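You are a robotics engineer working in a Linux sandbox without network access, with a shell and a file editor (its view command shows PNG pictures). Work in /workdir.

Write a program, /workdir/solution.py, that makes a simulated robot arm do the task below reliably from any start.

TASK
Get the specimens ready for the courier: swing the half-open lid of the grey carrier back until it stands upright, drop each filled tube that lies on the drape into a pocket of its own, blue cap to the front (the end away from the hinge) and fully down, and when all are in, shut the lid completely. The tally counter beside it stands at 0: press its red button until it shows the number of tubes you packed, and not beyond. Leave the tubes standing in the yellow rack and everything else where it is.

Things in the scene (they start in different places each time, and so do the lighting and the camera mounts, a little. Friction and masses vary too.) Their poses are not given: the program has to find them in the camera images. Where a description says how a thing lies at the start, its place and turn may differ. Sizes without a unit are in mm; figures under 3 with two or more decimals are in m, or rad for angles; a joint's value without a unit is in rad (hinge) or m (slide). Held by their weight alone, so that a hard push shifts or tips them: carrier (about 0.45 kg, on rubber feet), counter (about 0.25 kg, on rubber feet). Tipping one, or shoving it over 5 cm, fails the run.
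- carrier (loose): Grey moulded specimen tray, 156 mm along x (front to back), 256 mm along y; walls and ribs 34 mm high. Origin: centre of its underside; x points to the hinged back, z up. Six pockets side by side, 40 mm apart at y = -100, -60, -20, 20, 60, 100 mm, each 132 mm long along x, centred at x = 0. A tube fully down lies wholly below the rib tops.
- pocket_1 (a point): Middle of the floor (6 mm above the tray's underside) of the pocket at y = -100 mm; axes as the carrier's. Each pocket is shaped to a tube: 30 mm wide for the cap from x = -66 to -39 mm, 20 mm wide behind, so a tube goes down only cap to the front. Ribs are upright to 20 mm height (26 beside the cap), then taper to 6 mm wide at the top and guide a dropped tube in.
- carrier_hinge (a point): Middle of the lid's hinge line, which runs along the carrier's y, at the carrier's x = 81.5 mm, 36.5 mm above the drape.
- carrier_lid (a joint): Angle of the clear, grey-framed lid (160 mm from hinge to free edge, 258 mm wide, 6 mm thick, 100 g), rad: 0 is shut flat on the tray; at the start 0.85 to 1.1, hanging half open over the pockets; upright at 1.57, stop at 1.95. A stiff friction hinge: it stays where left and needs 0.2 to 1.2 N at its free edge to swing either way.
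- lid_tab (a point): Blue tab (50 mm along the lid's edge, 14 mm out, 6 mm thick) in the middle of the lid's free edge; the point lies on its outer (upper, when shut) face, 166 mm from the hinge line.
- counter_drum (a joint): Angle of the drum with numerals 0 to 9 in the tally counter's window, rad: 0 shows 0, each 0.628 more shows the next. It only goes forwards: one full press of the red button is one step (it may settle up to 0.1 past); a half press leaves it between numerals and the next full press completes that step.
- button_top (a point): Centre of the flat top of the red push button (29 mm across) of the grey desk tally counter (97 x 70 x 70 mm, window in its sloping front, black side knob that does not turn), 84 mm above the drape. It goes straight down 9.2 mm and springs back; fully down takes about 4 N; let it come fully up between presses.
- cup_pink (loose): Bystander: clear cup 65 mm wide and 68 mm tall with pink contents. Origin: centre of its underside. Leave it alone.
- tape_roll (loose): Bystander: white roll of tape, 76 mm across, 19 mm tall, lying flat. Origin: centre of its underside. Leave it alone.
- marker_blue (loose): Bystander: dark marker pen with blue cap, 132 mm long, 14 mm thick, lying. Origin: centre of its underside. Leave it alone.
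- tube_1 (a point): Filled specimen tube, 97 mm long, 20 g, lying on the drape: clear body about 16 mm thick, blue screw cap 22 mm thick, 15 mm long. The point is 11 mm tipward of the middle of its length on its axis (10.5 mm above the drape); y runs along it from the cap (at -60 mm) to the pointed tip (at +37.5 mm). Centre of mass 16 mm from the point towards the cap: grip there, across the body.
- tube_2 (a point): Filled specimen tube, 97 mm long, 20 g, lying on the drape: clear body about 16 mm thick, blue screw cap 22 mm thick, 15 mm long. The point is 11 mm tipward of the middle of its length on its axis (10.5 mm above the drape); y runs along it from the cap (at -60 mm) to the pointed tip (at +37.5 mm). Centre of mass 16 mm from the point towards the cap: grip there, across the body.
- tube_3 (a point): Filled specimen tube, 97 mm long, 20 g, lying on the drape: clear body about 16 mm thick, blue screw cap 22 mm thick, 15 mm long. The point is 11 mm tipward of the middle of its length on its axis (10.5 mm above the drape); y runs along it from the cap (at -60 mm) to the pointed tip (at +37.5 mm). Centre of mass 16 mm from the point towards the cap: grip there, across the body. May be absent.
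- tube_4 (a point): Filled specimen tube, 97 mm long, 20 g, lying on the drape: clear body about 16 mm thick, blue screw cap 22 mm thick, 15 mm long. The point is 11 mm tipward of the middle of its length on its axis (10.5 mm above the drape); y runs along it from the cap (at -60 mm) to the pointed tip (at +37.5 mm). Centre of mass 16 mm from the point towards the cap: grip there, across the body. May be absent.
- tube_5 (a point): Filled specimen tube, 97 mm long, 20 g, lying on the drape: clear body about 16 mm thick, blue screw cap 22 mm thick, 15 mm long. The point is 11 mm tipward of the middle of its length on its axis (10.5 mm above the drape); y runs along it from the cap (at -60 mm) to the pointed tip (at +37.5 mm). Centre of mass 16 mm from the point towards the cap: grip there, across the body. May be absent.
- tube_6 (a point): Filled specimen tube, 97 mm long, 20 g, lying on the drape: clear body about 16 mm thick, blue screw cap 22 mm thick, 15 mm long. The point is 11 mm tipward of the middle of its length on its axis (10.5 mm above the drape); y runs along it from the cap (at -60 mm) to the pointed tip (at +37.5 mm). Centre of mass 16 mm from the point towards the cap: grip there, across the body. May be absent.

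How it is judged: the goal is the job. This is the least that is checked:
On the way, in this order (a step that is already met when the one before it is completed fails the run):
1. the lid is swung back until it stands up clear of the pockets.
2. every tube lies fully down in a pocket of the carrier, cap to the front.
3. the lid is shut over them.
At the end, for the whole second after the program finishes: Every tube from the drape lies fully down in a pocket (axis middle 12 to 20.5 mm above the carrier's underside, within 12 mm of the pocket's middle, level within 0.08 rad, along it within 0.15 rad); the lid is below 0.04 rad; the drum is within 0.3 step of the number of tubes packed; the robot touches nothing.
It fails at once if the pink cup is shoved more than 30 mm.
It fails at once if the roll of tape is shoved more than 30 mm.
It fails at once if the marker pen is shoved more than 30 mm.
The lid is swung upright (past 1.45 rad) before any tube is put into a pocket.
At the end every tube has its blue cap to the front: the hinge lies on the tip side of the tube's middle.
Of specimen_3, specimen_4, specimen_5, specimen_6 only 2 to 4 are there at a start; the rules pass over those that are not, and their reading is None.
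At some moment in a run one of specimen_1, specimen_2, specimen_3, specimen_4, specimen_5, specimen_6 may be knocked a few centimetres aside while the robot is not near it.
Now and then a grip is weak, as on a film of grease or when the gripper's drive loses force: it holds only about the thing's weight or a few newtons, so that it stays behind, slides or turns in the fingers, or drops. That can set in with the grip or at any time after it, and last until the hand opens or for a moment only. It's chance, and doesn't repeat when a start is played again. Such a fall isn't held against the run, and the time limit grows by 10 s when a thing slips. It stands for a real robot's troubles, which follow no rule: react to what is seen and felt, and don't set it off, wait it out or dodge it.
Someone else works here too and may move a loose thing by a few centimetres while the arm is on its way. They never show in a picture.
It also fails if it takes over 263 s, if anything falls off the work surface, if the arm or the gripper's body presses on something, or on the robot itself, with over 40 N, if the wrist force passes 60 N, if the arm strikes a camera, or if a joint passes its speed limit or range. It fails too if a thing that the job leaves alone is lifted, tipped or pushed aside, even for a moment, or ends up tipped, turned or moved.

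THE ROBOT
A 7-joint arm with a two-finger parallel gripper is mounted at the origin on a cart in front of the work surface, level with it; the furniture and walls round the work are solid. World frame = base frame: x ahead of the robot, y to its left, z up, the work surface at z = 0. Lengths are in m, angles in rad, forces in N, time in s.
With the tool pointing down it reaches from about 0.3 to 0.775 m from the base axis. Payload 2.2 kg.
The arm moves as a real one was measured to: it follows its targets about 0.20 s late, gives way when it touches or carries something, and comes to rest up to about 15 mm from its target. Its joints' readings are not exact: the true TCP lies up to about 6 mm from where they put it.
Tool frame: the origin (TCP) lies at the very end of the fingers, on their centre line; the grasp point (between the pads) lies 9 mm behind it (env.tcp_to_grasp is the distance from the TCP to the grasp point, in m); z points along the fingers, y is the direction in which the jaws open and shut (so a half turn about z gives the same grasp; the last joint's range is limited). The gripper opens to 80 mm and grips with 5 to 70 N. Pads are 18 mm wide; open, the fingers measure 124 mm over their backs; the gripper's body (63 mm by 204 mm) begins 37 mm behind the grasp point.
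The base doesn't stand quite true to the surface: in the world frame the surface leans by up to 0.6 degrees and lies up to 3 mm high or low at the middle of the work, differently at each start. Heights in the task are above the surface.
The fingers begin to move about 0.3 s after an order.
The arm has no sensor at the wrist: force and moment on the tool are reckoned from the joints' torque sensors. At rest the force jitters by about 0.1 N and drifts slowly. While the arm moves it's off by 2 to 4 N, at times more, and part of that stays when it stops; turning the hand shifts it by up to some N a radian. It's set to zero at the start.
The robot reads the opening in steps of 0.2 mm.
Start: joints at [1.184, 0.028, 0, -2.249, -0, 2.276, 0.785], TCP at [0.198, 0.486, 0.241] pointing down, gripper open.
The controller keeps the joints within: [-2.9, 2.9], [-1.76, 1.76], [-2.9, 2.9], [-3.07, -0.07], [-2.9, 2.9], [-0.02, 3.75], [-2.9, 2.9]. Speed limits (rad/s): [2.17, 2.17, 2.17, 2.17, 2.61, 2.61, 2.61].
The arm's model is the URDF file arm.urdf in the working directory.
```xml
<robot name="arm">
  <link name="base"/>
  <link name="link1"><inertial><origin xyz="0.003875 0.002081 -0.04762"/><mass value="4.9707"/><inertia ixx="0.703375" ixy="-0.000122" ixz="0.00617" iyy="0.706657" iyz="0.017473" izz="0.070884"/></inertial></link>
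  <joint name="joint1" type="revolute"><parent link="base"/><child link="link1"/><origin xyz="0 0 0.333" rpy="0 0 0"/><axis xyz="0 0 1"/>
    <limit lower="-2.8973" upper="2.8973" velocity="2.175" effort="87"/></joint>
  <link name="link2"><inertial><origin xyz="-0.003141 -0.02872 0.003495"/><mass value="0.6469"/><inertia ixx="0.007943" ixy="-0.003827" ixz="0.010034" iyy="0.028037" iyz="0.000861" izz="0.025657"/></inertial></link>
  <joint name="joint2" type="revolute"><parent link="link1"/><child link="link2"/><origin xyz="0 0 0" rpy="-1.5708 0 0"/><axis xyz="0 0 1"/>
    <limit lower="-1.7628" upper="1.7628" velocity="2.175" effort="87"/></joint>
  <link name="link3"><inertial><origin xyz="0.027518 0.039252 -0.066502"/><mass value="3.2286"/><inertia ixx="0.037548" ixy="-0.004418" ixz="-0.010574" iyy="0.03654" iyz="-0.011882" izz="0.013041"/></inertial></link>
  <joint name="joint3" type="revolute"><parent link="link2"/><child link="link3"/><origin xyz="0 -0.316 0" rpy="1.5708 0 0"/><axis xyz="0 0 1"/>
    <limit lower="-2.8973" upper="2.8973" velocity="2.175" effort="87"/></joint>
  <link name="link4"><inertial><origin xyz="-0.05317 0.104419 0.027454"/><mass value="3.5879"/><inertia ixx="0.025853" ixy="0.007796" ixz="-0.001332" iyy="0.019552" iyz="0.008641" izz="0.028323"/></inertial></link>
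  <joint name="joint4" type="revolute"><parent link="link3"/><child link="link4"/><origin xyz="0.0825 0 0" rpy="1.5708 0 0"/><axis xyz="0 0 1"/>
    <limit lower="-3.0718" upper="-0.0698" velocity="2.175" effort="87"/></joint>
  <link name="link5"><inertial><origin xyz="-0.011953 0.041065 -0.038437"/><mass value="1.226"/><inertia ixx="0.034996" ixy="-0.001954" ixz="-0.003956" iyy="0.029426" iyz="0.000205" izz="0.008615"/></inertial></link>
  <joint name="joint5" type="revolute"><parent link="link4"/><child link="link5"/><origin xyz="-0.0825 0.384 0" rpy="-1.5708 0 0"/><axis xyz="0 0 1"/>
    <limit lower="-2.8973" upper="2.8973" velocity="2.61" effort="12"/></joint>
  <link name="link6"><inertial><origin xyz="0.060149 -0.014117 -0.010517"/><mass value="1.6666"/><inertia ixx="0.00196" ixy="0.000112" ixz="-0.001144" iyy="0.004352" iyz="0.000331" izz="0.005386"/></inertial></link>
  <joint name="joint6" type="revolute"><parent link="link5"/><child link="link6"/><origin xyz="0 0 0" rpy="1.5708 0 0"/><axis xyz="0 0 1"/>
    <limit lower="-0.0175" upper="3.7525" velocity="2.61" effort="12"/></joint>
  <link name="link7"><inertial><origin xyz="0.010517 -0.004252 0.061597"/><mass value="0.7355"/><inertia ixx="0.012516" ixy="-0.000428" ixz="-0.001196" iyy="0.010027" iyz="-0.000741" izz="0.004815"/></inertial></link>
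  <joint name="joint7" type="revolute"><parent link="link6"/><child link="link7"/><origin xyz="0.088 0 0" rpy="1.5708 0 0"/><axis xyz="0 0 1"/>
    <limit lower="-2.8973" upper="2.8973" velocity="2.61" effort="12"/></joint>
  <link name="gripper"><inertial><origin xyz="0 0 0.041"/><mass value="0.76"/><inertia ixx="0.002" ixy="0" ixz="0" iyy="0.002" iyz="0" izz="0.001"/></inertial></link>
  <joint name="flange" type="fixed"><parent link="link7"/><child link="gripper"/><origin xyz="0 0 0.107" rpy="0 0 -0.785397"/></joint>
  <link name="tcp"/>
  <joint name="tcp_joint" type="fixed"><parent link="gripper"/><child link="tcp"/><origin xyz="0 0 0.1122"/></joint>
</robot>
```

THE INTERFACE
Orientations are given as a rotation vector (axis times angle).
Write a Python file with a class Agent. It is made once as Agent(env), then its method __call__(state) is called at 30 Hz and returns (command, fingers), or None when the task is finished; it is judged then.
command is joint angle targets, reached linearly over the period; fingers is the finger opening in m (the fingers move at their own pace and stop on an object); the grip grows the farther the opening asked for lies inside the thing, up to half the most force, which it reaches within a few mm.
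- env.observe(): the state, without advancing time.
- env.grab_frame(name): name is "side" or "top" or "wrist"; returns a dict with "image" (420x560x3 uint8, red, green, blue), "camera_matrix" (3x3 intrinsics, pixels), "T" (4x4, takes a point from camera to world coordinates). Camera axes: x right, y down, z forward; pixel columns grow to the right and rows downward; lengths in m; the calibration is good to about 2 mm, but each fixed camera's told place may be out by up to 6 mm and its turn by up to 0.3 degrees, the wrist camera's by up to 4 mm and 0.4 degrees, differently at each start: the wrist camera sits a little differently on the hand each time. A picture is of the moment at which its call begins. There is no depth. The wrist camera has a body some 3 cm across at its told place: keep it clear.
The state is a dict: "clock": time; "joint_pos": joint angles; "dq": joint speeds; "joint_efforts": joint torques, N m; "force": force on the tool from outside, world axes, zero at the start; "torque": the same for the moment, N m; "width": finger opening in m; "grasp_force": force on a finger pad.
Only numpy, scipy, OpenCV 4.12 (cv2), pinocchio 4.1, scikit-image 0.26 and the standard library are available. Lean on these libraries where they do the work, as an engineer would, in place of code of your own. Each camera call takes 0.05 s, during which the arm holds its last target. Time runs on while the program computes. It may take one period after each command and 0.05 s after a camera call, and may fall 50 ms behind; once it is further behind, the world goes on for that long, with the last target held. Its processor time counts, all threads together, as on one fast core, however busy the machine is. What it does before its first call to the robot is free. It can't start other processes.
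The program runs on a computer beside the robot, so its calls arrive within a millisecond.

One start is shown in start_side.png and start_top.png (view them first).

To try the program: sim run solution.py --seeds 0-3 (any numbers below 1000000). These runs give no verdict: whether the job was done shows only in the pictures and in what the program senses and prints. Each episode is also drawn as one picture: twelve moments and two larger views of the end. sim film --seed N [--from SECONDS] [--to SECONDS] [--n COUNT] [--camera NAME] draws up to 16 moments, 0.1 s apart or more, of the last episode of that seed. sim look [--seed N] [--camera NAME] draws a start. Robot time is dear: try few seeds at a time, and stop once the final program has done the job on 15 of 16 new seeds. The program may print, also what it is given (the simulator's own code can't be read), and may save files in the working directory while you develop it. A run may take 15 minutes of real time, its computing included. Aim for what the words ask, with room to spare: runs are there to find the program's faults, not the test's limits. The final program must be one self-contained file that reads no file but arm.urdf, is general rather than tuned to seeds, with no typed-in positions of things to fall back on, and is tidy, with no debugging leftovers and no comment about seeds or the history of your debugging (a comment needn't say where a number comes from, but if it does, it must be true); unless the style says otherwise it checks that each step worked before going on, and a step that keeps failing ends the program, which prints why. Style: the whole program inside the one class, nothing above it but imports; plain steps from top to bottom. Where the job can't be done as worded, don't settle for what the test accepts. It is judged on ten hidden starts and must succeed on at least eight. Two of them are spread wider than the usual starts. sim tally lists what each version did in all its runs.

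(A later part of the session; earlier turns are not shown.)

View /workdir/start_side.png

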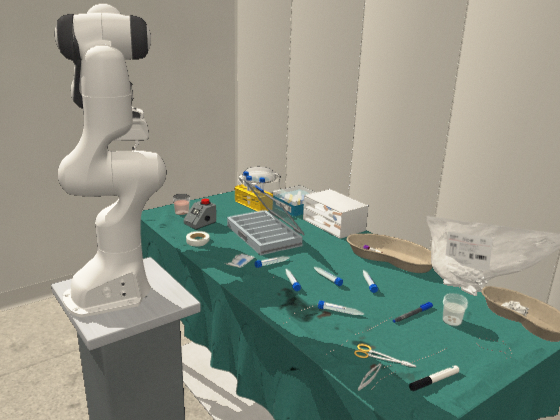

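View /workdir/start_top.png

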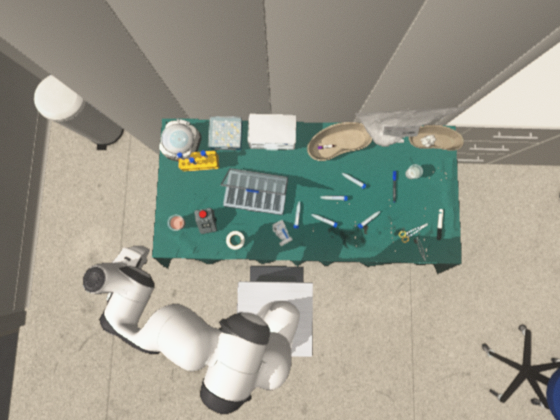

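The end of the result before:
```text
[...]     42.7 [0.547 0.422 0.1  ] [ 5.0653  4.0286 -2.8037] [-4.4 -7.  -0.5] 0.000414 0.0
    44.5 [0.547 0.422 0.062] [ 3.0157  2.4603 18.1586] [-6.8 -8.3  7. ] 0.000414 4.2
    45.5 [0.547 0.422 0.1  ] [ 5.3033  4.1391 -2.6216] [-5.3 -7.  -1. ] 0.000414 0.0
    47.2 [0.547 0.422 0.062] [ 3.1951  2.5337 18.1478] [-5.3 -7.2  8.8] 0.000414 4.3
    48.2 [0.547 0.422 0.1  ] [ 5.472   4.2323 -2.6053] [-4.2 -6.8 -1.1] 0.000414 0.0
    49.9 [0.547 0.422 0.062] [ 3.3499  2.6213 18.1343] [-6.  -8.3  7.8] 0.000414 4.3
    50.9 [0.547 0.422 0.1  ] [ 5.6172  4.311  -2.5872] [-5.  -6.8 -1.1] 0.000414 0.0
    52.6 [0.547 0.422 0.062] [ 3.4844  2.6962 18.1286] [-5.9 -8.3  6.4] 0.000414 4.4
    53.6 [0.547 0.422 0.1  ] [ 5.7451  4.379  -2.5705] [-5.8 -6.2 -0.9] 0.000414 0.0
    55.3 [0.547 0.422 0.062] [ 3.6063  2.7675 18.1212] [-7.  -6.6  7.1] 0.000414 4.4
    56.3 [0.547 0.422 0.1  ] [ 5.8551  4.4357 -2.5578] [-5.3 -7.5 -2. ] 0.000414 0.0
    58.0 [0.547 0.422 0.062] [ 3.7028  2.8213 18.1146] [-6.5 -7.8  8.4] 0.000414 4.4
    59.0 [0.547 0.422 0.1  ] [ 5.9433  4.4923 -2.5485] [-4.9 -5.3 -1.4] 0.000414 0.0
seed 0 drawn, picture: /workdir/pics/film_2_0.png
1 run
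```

```bash
cd /workdir; cat > dev/util.py <<'E'
import cv2,numpy as np,pickle
def sheet(items,path,cols=3,scale=1):
    ims=[]
    for n,i in items:
        i=np.ascontiguousarray(cv2.resize(i,None,fx=scale,fy=scale,interpolation=cv2.INTER_AREA if scale<1 else cv2.INTER_CUBIC)[...,::-1]); cv2.putText(i,str(n),(4,16),0,.55,(0,255,255),1); ims.append(i)
    while len(ims)%cols: ims.append(ims[0]*0)
    cv2.imwrite(path,np.vstack([np.hstack(ims[i:i+cols]) for i in range(0,len(ims),cols)]))
def plot(t,panels,path,W=1800,H=190):
    out=[];cols=[(255,0,0),(0,150,0),(0,0,255),(0,0,0),(200,0,200)]
    for name,ys in panels:
        im=np.full((H,W,3),255,np.uint8); lo=min(map(np.min,ys)); hi=max(map(np.max,ys))+1e-9
        X=lambda v:((v-t[0])/(t[-1]-t[0])*(W-1)); Y=lambda v:(H-5-(v-lo)/(hi-lo)*(H-10))
        for k in range(int(t[0])+1,int(t[-1])+1): cv2.line(im,(int(X(k)),0),(int(X(k)),H),(225,)*3); cv2.putText(im,str(k),(int(X(k)),H-3),0,.35,(0,0,0))
        cv2.line(im,(0,int(Y(0))),(W,int(Y(0))),(180,)*3)
        for c,y in zip(cols,ys): cv2.polylines(im,[np.c_[X(t),Y(y)].astype(np.int32)],False,c,1,cv2.LINE_AA)
        cv2.putText(im,f'{name} [{lo:.4g},{hi:.4g}]',(5,14),0,.5,(0,0,0)); im[-1]=0; out.append(im)
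    cv2.imwrite(path,np.vstack(out))
E
python3 - <<'E'
import sys; sys.path.insert(0,'dev')
from util import *
fr,log=pickle.load(open('data/p1.pkl','rb'))
it=[(k,v['image']) for k,v in fr.items()]
sheet(it[:12],'/tmp/m.png'); sheet(it[12:22],'/tmp/m2.png')
t=np.array([l[0]['clock'] for l in log]); q=np.array([l[0]['joint_pos'] for l in log]); c=np.array([l[1]+l[2] for l in log]); dq=np.array([l[0]['dq'] for l in log])
k=t<36
P=[]
for j in range(7):
    best=min((np.std((np.interp(t-d,t,c[:,j])-q[:,j])[k]),d) for d in np.arange(0,.4,.01)); print(j,best)
    e=(np.interp(t-best[1],t,c[:,j])-q[:,j])[k]
    P.append((f'j{j+1}',[e,np.clip(dq[k,j]*.05,-.01,.01)]))
plot(t[k],P,'/tmp/m3.png')
for n,f in fr.items():
    if 'wrist' in n: print(n,(np.linalg.inv(f['tcp'])@f['T'])[:3,3].round(4))
E
```

View /tmp/m.png

View /tmp/m2.png

View /tmp/m3.png

```text
0 (np.float64(0.008658203908346575), np.float64(0.24))
1 (np.float64(0.015020448170289141), np.float64(0.33))
2 (np.float64(0.00901847785714278), np.float64(0.39))
3 (np.float64(0.015377049530178577), np.float64(0.35000000000000003))
4 (np.float64(0.0003680527404324962), np.float64(0.39))
5 (np.float64(0.0142590728322889), np.float64(0.29))
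6 (np.float64(0.015815347572401002), np.float64(0.25))
counter_wrist [ 0.0831 -0.0192 -0.0922]
car1_wrist [ 0.0831 -0.0192 -0.0922]
car2_wrist [ 0.0831 -0.0192 -0.0922]
car3_wrist [ 0.0831 -0.0192 -0.0922]
car4_wrist [ 0.0831 -0.0192 -0.0922]
car5_wrist [ 0.0831 -0.0192 -0.0922]
tube1_wrist [ 0.0831 -0.0192 -0.0922]
tube2_wrist [ 0.0831 -0.0192 -0.0922]
tube3_wrist [ 0.0831 -0.0192 -0.0922]
tube4_wrist [ 0.0831 -0.0192 -0.0922]
put1_wrist [ 0.0831 -0.0192 -0.0922]
put2_wrist [ 0.0831 -0.0192 -0.0922]
put3_wrist [ 0.0831 -0.0192 -0.0922]
put4_wrist [ 0.0831 -0.0192 -0.0922]
but1_wrist [ 0.0831 -0.0192 -0.0922]
but2_wrist [ 0.0831 -0.0192 -0.0922]
cnt1_wrist [ 0.0831 -0.0192 -0.0922]
cnt2_wrist [ 0.0831 -0.0192 -0.0922]
cnt3_wrist [ 0.0831 -0.0192 -0.0922]
cnt4_wrist [ 0.0831 -0.0192 -0.0922]
cnt5_wrist [ 0.0831 -0.0192 -0.0922]
cnt6_wrist [ 0.0831 -0.0192 -0.0922]
cnt7_wrist [ 0.0831 -0.0192 -0.0922]
```

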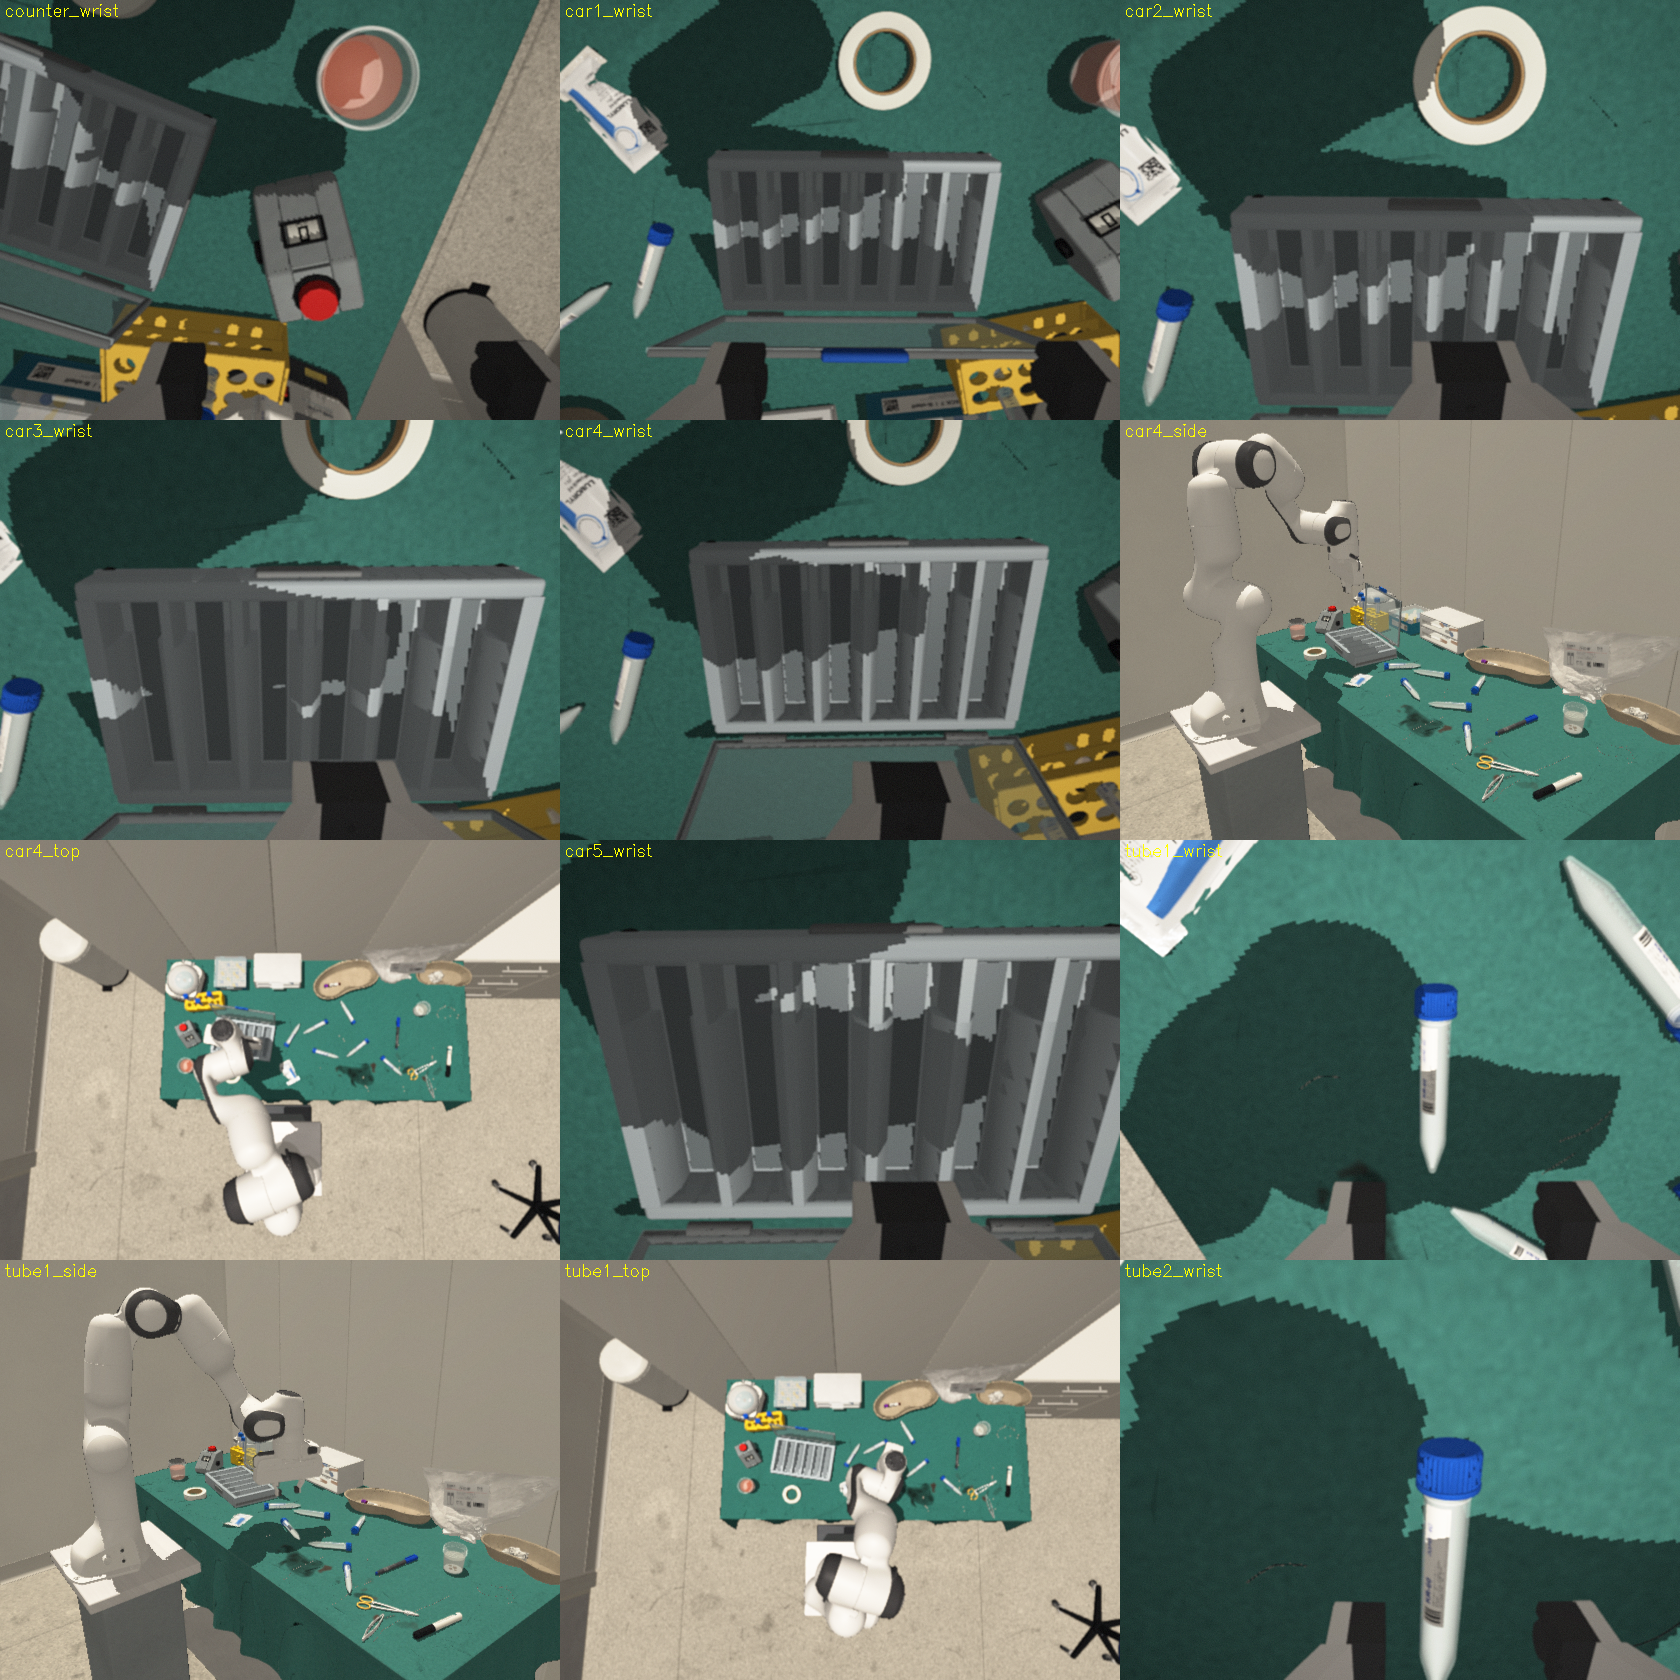

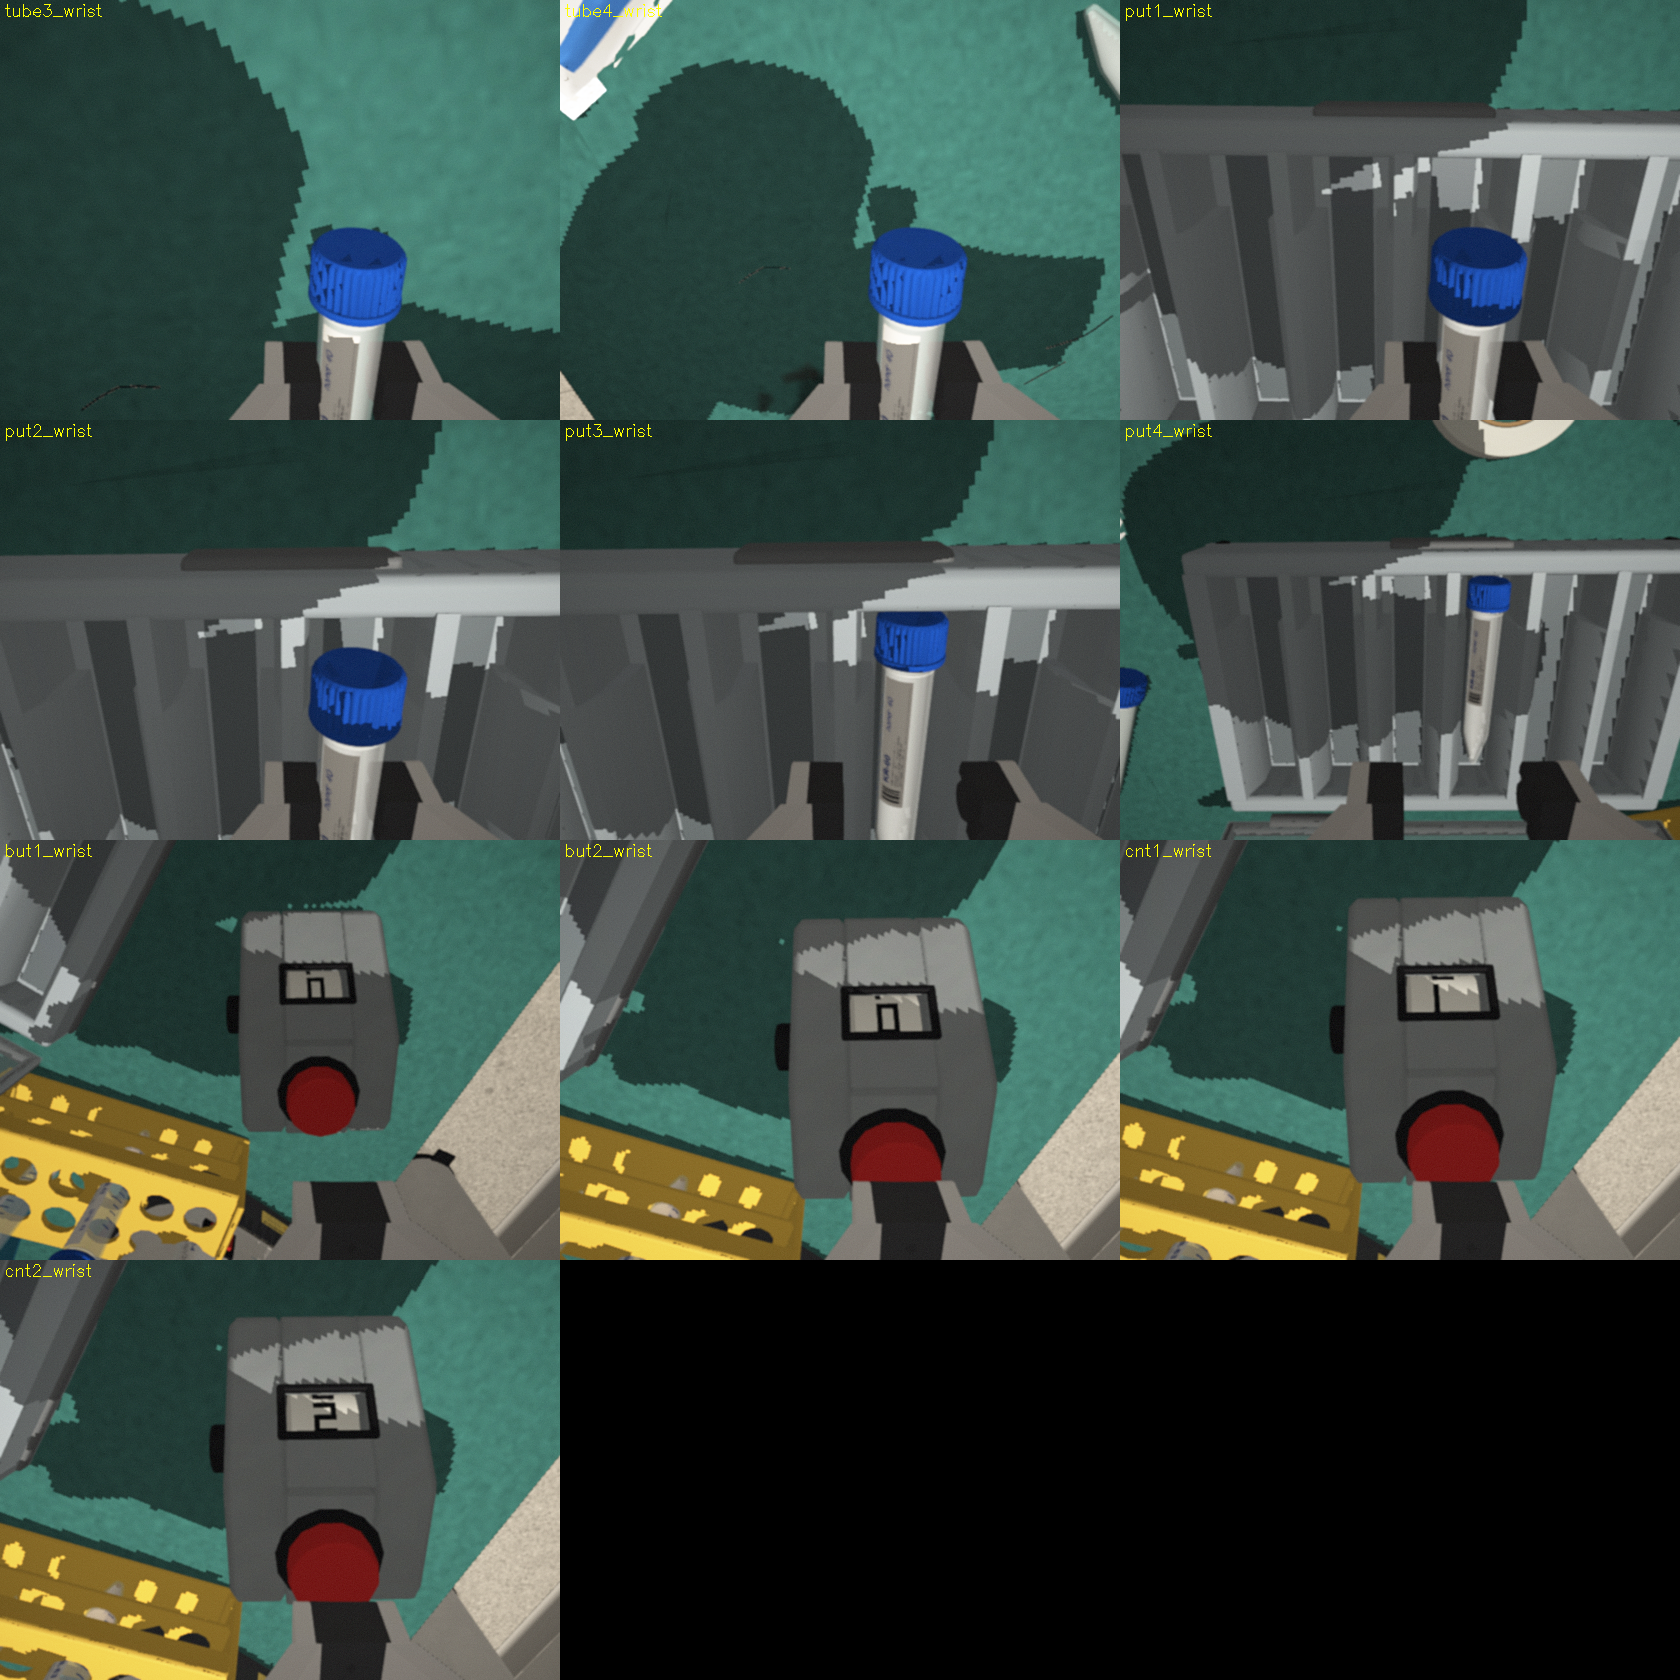

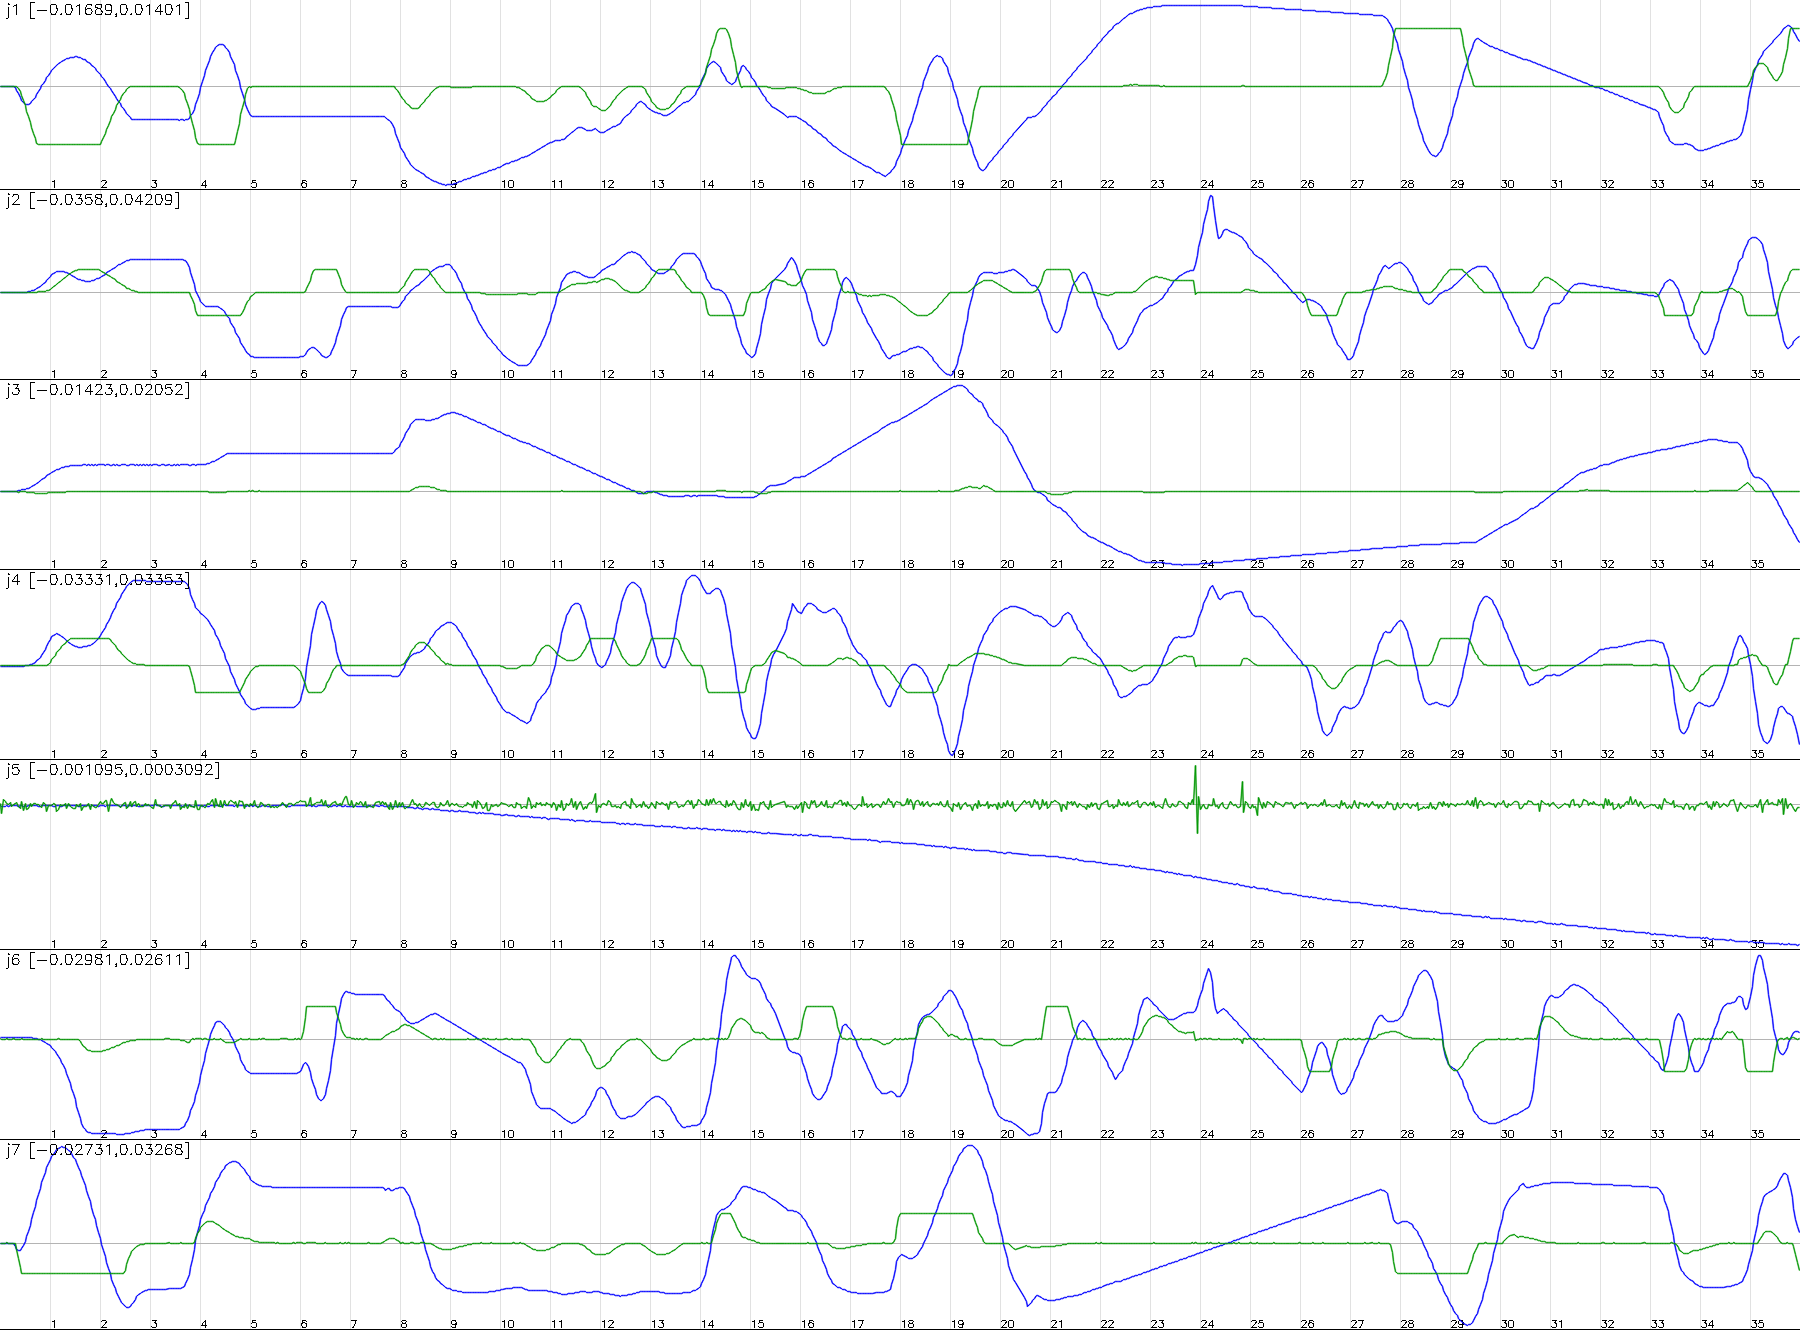

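```bash
cd /workdir; cat > dev/ident.py <<'E'
import sys; sys.path.insert(0,'dev')
from util import *
import pinocchio as pin
np.set_printoptions(precision=3,suppress=True,linewidth=200)
fr,log=pickle.load(open('data/p1.pkl','rb'))
t=np.array([l[0]['clock'] for l in log]); q=np.array([l[0]['joint_pos'] for l in log]); c=np.array([l[1]+l[2] for l in log]); dq=np.array([l[0]['dq'] for l in log]); tau=np.array([l[0]['joint_efforts'] for l in log])
m=pin.buildModelFromUrdf('arm.urdf'); d=m.createData()
ddq=np.gradient(dq,t,axis=0)
g=np.array([pin.rnea(m,d,a,b,0*b).copy() for a,b in zip(q,dq)]); ID=np.array([pin.rnea(m,d,a,b,cc).copy() for a,b,cc in zip(q,dq,ddq)])-g
k=(t<40)&~((t>23.7)&(t<25.5))
for frame in ('gripper','tcp'):
  J=np.array([pin.computeFrameJacobian(m,d,a,m.getFrameId(frame),pin.LOCAL_WORLD_ALIGNED) for a in q])
  for dl in (.033,.05,.07,.09,.11,.13):
    e=np.array([np.interp(t-dl,t,c[:,j]) for j in range(7)]).T-q
    A=np.einsum('nij,nik->njk',J[:,:3],J[:,:3]);B=np.einsum('nij,nik->njk',J[:,3:],J[:,3:])
    mv=lambda M,v:np.einsum('njk,nk->nj',M,v)[...,None]; dg=lambda v:v[:,:,None]*np.eye(7)
    X=np.concatenate([mv(A,e),mv(B,e),dg(e),-mv(A,dq),-mv(B,dq),-dg(dq),-dg(np.sign(dq)),-dg(dq*0+1)],2)
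    w=k[:,None]&(np.abs(dq)>.01)
    y=ID[w]; x=np.linalg.lstsq(X[w],y,rcond=None)[0]
    print(frame,dl,np.std(X[w]@x-y).round(3),x[:2],x[2:9],x[9:11],x[11:18],x[18:25],x[25:])
plot(t[t<45],[(f'j{j+1}',[(tau-g-ID)[t<45,j],np.clip(dq[t<45,j]*10,-.5,.5)]) for j in range(7)]+[('F',list(np.array([l[0]['force'] for l in log])[t<45].T))],'/tmp/m3.png',H=150)
E
python3 dev/ident.py
```

View /tmp/m3.png

```text
gripper 0.033 0.173 [210.901   6.925] [10.861 14.154 48.213  1.755  0.     7.887 -5.866] [30.435  1.35 ] [ 2.743  4.128 -0.831  1.1   -0.     1.125 -1.137] [ 0.411  0.72   0.631  0.314  0.     0.197 -0.012] [ 0.111 -0.593  0.123  0.28   0.     0.072 -0.006]
gripper 0.05 0.157 [239.35    8.216] [14.246 15.483 51.907  3.615  0.     9.608 -5.85 ] [31.866  1.486] [ 2.97   4.474 -1.398  1.544 -0.     1.259 -1.053] [ 0.464  0.765  0.696  0.382 -0.     0.242  0.006] [ 0.119 -0.658  0.131  0.317  0.     0.075 -0.006]
gripper 0.07 0.14 [281.564  10.241] [20.357 17.463 57.672  6.952  0.    12.435 -3.886] [33.614  1.686] [ 3.358  5.007 -2.265  2.263 -0.     1.459 -0.656] [ 0.553  0.831  0.794  0.491 -0.     0.315  0.069] [ 0.13  -0.753  0.144  0.372  0.     0.078 -0.002]
gripper 0.09 0.134 [332.571  12.901] [27.924 20.192 65.261 11.509 -0.    16.215  2.9  ] [34.562  1.913] [ 3.682  5.701 -3.29   3.117 -0.     1.656  0.327] [0.667 0.916 0.912 0.631 0.    0.412 0.233] [ 0.142 -0.87   0.162  0.438  0.     0.079  0.012]
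gripper 0.11 0.155 [394.163  15.905] [37.852 24.249 75.155 16.928 -0.    21.089 12.884] [34.596  2.088] [ 3.906  6.635 -4.662  3.965 -0.     1.825  1.415] [ 0.813  1.029  1.062  0.798 -0.     0.532  0.462] [ 0.157 -1.015  0.183  0.514  0.     0.076  0.033]
gripper 0.13 0.218 [465.25   16.993] [47.533 30.448 86.242 20.385  0.    26.907  8.484] [33.585  1.895] [ 3.589  7.78  -7.124  4.279  0.     1.941  0.697] [0.966 1.175 1.251 0.949 0.    0.641 0.393] [ 0.178 -1.186  0.2    0.592  0.     0.068  0.023]
tcp 0.033 0.188 [184.383   5.212] [18.726 21.225 47.309 -3.609 -0.    11.614 -4.277] [26.224  1.023] [ 4.03   5.151 -1.411  0.005 -0.     1.949 -0.836] [ 0.453  0.721  0.649  0.26  -0.     0.281 -0.007] [ 0.102 -0.603  0.098  0.254  0.     0.113 -0.004]
tcp 0.05 0.179 [207.242   5.941] [23.455 23.765 50.467 -2.696 -0.    14.637 -3.999] [27.183  1.086] [ 4.351  5.592 -1.943  0.322  0.     2.272 -0.731] [0.513 0.768 0.712 0.317 0.    0.346 0.008] [ 0.107 -0.665  0.101  0.282  0.     0.111 -0.004]
tcp 0.07 0.172 [240.574   6.996] [31.246 27.629 55.188 -0.862 -0.    19.877 -2.167] [28.269  1.171] [ 4.817  6.255 -2.752  0.851  0.     2.789 -0.389] [ 0.61   0.84   0.803  0.407 -0.     0.456  0.055] [ 0.114 -0.757  0.106  0.323  0.     0.104 -0.001]
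tcp 0.09 0.176 [280.508   8.245] [40.125 32.708 61.208  1.792 -0.    27.476  2.847] [28.642  1.251] [ 5.117  7.059 -3.715  1.511 -0.     3.415  0.321] [0.725 0.933 0.913 0.523 0.    0.612 0.165] [ 0.122 -0.869  0.114  0.372  0.     0.086  0.008]
tcp 0.11 0.199 [329.095   9.277] [50.211 39.571 68.729  5.023 -0.    38.327  9.006] [28.306  1.254] [ 5.167  8.053 -5.03   2.21   0.     4.14   0.969] [0.86  1.055 1.051 0.665 0.    0.826 0.295] [ 0.131 -1.008  0.122  0.429  0.     0.053  0.02 ]
tcp 0.13 0.25 [387.465   8.566] [58.632 48.577 76.619  6.919  0.    52.711  5.374] [27.243  0.996] [ 4.592  9.158 -7.252  2.582  0.     4.848  0.422] [0.987 1.207 1.221 0.806 0.    1.081 0.216] [ 0.144 -1.176  0.125  0.49   0.     0.002  0.011]
```

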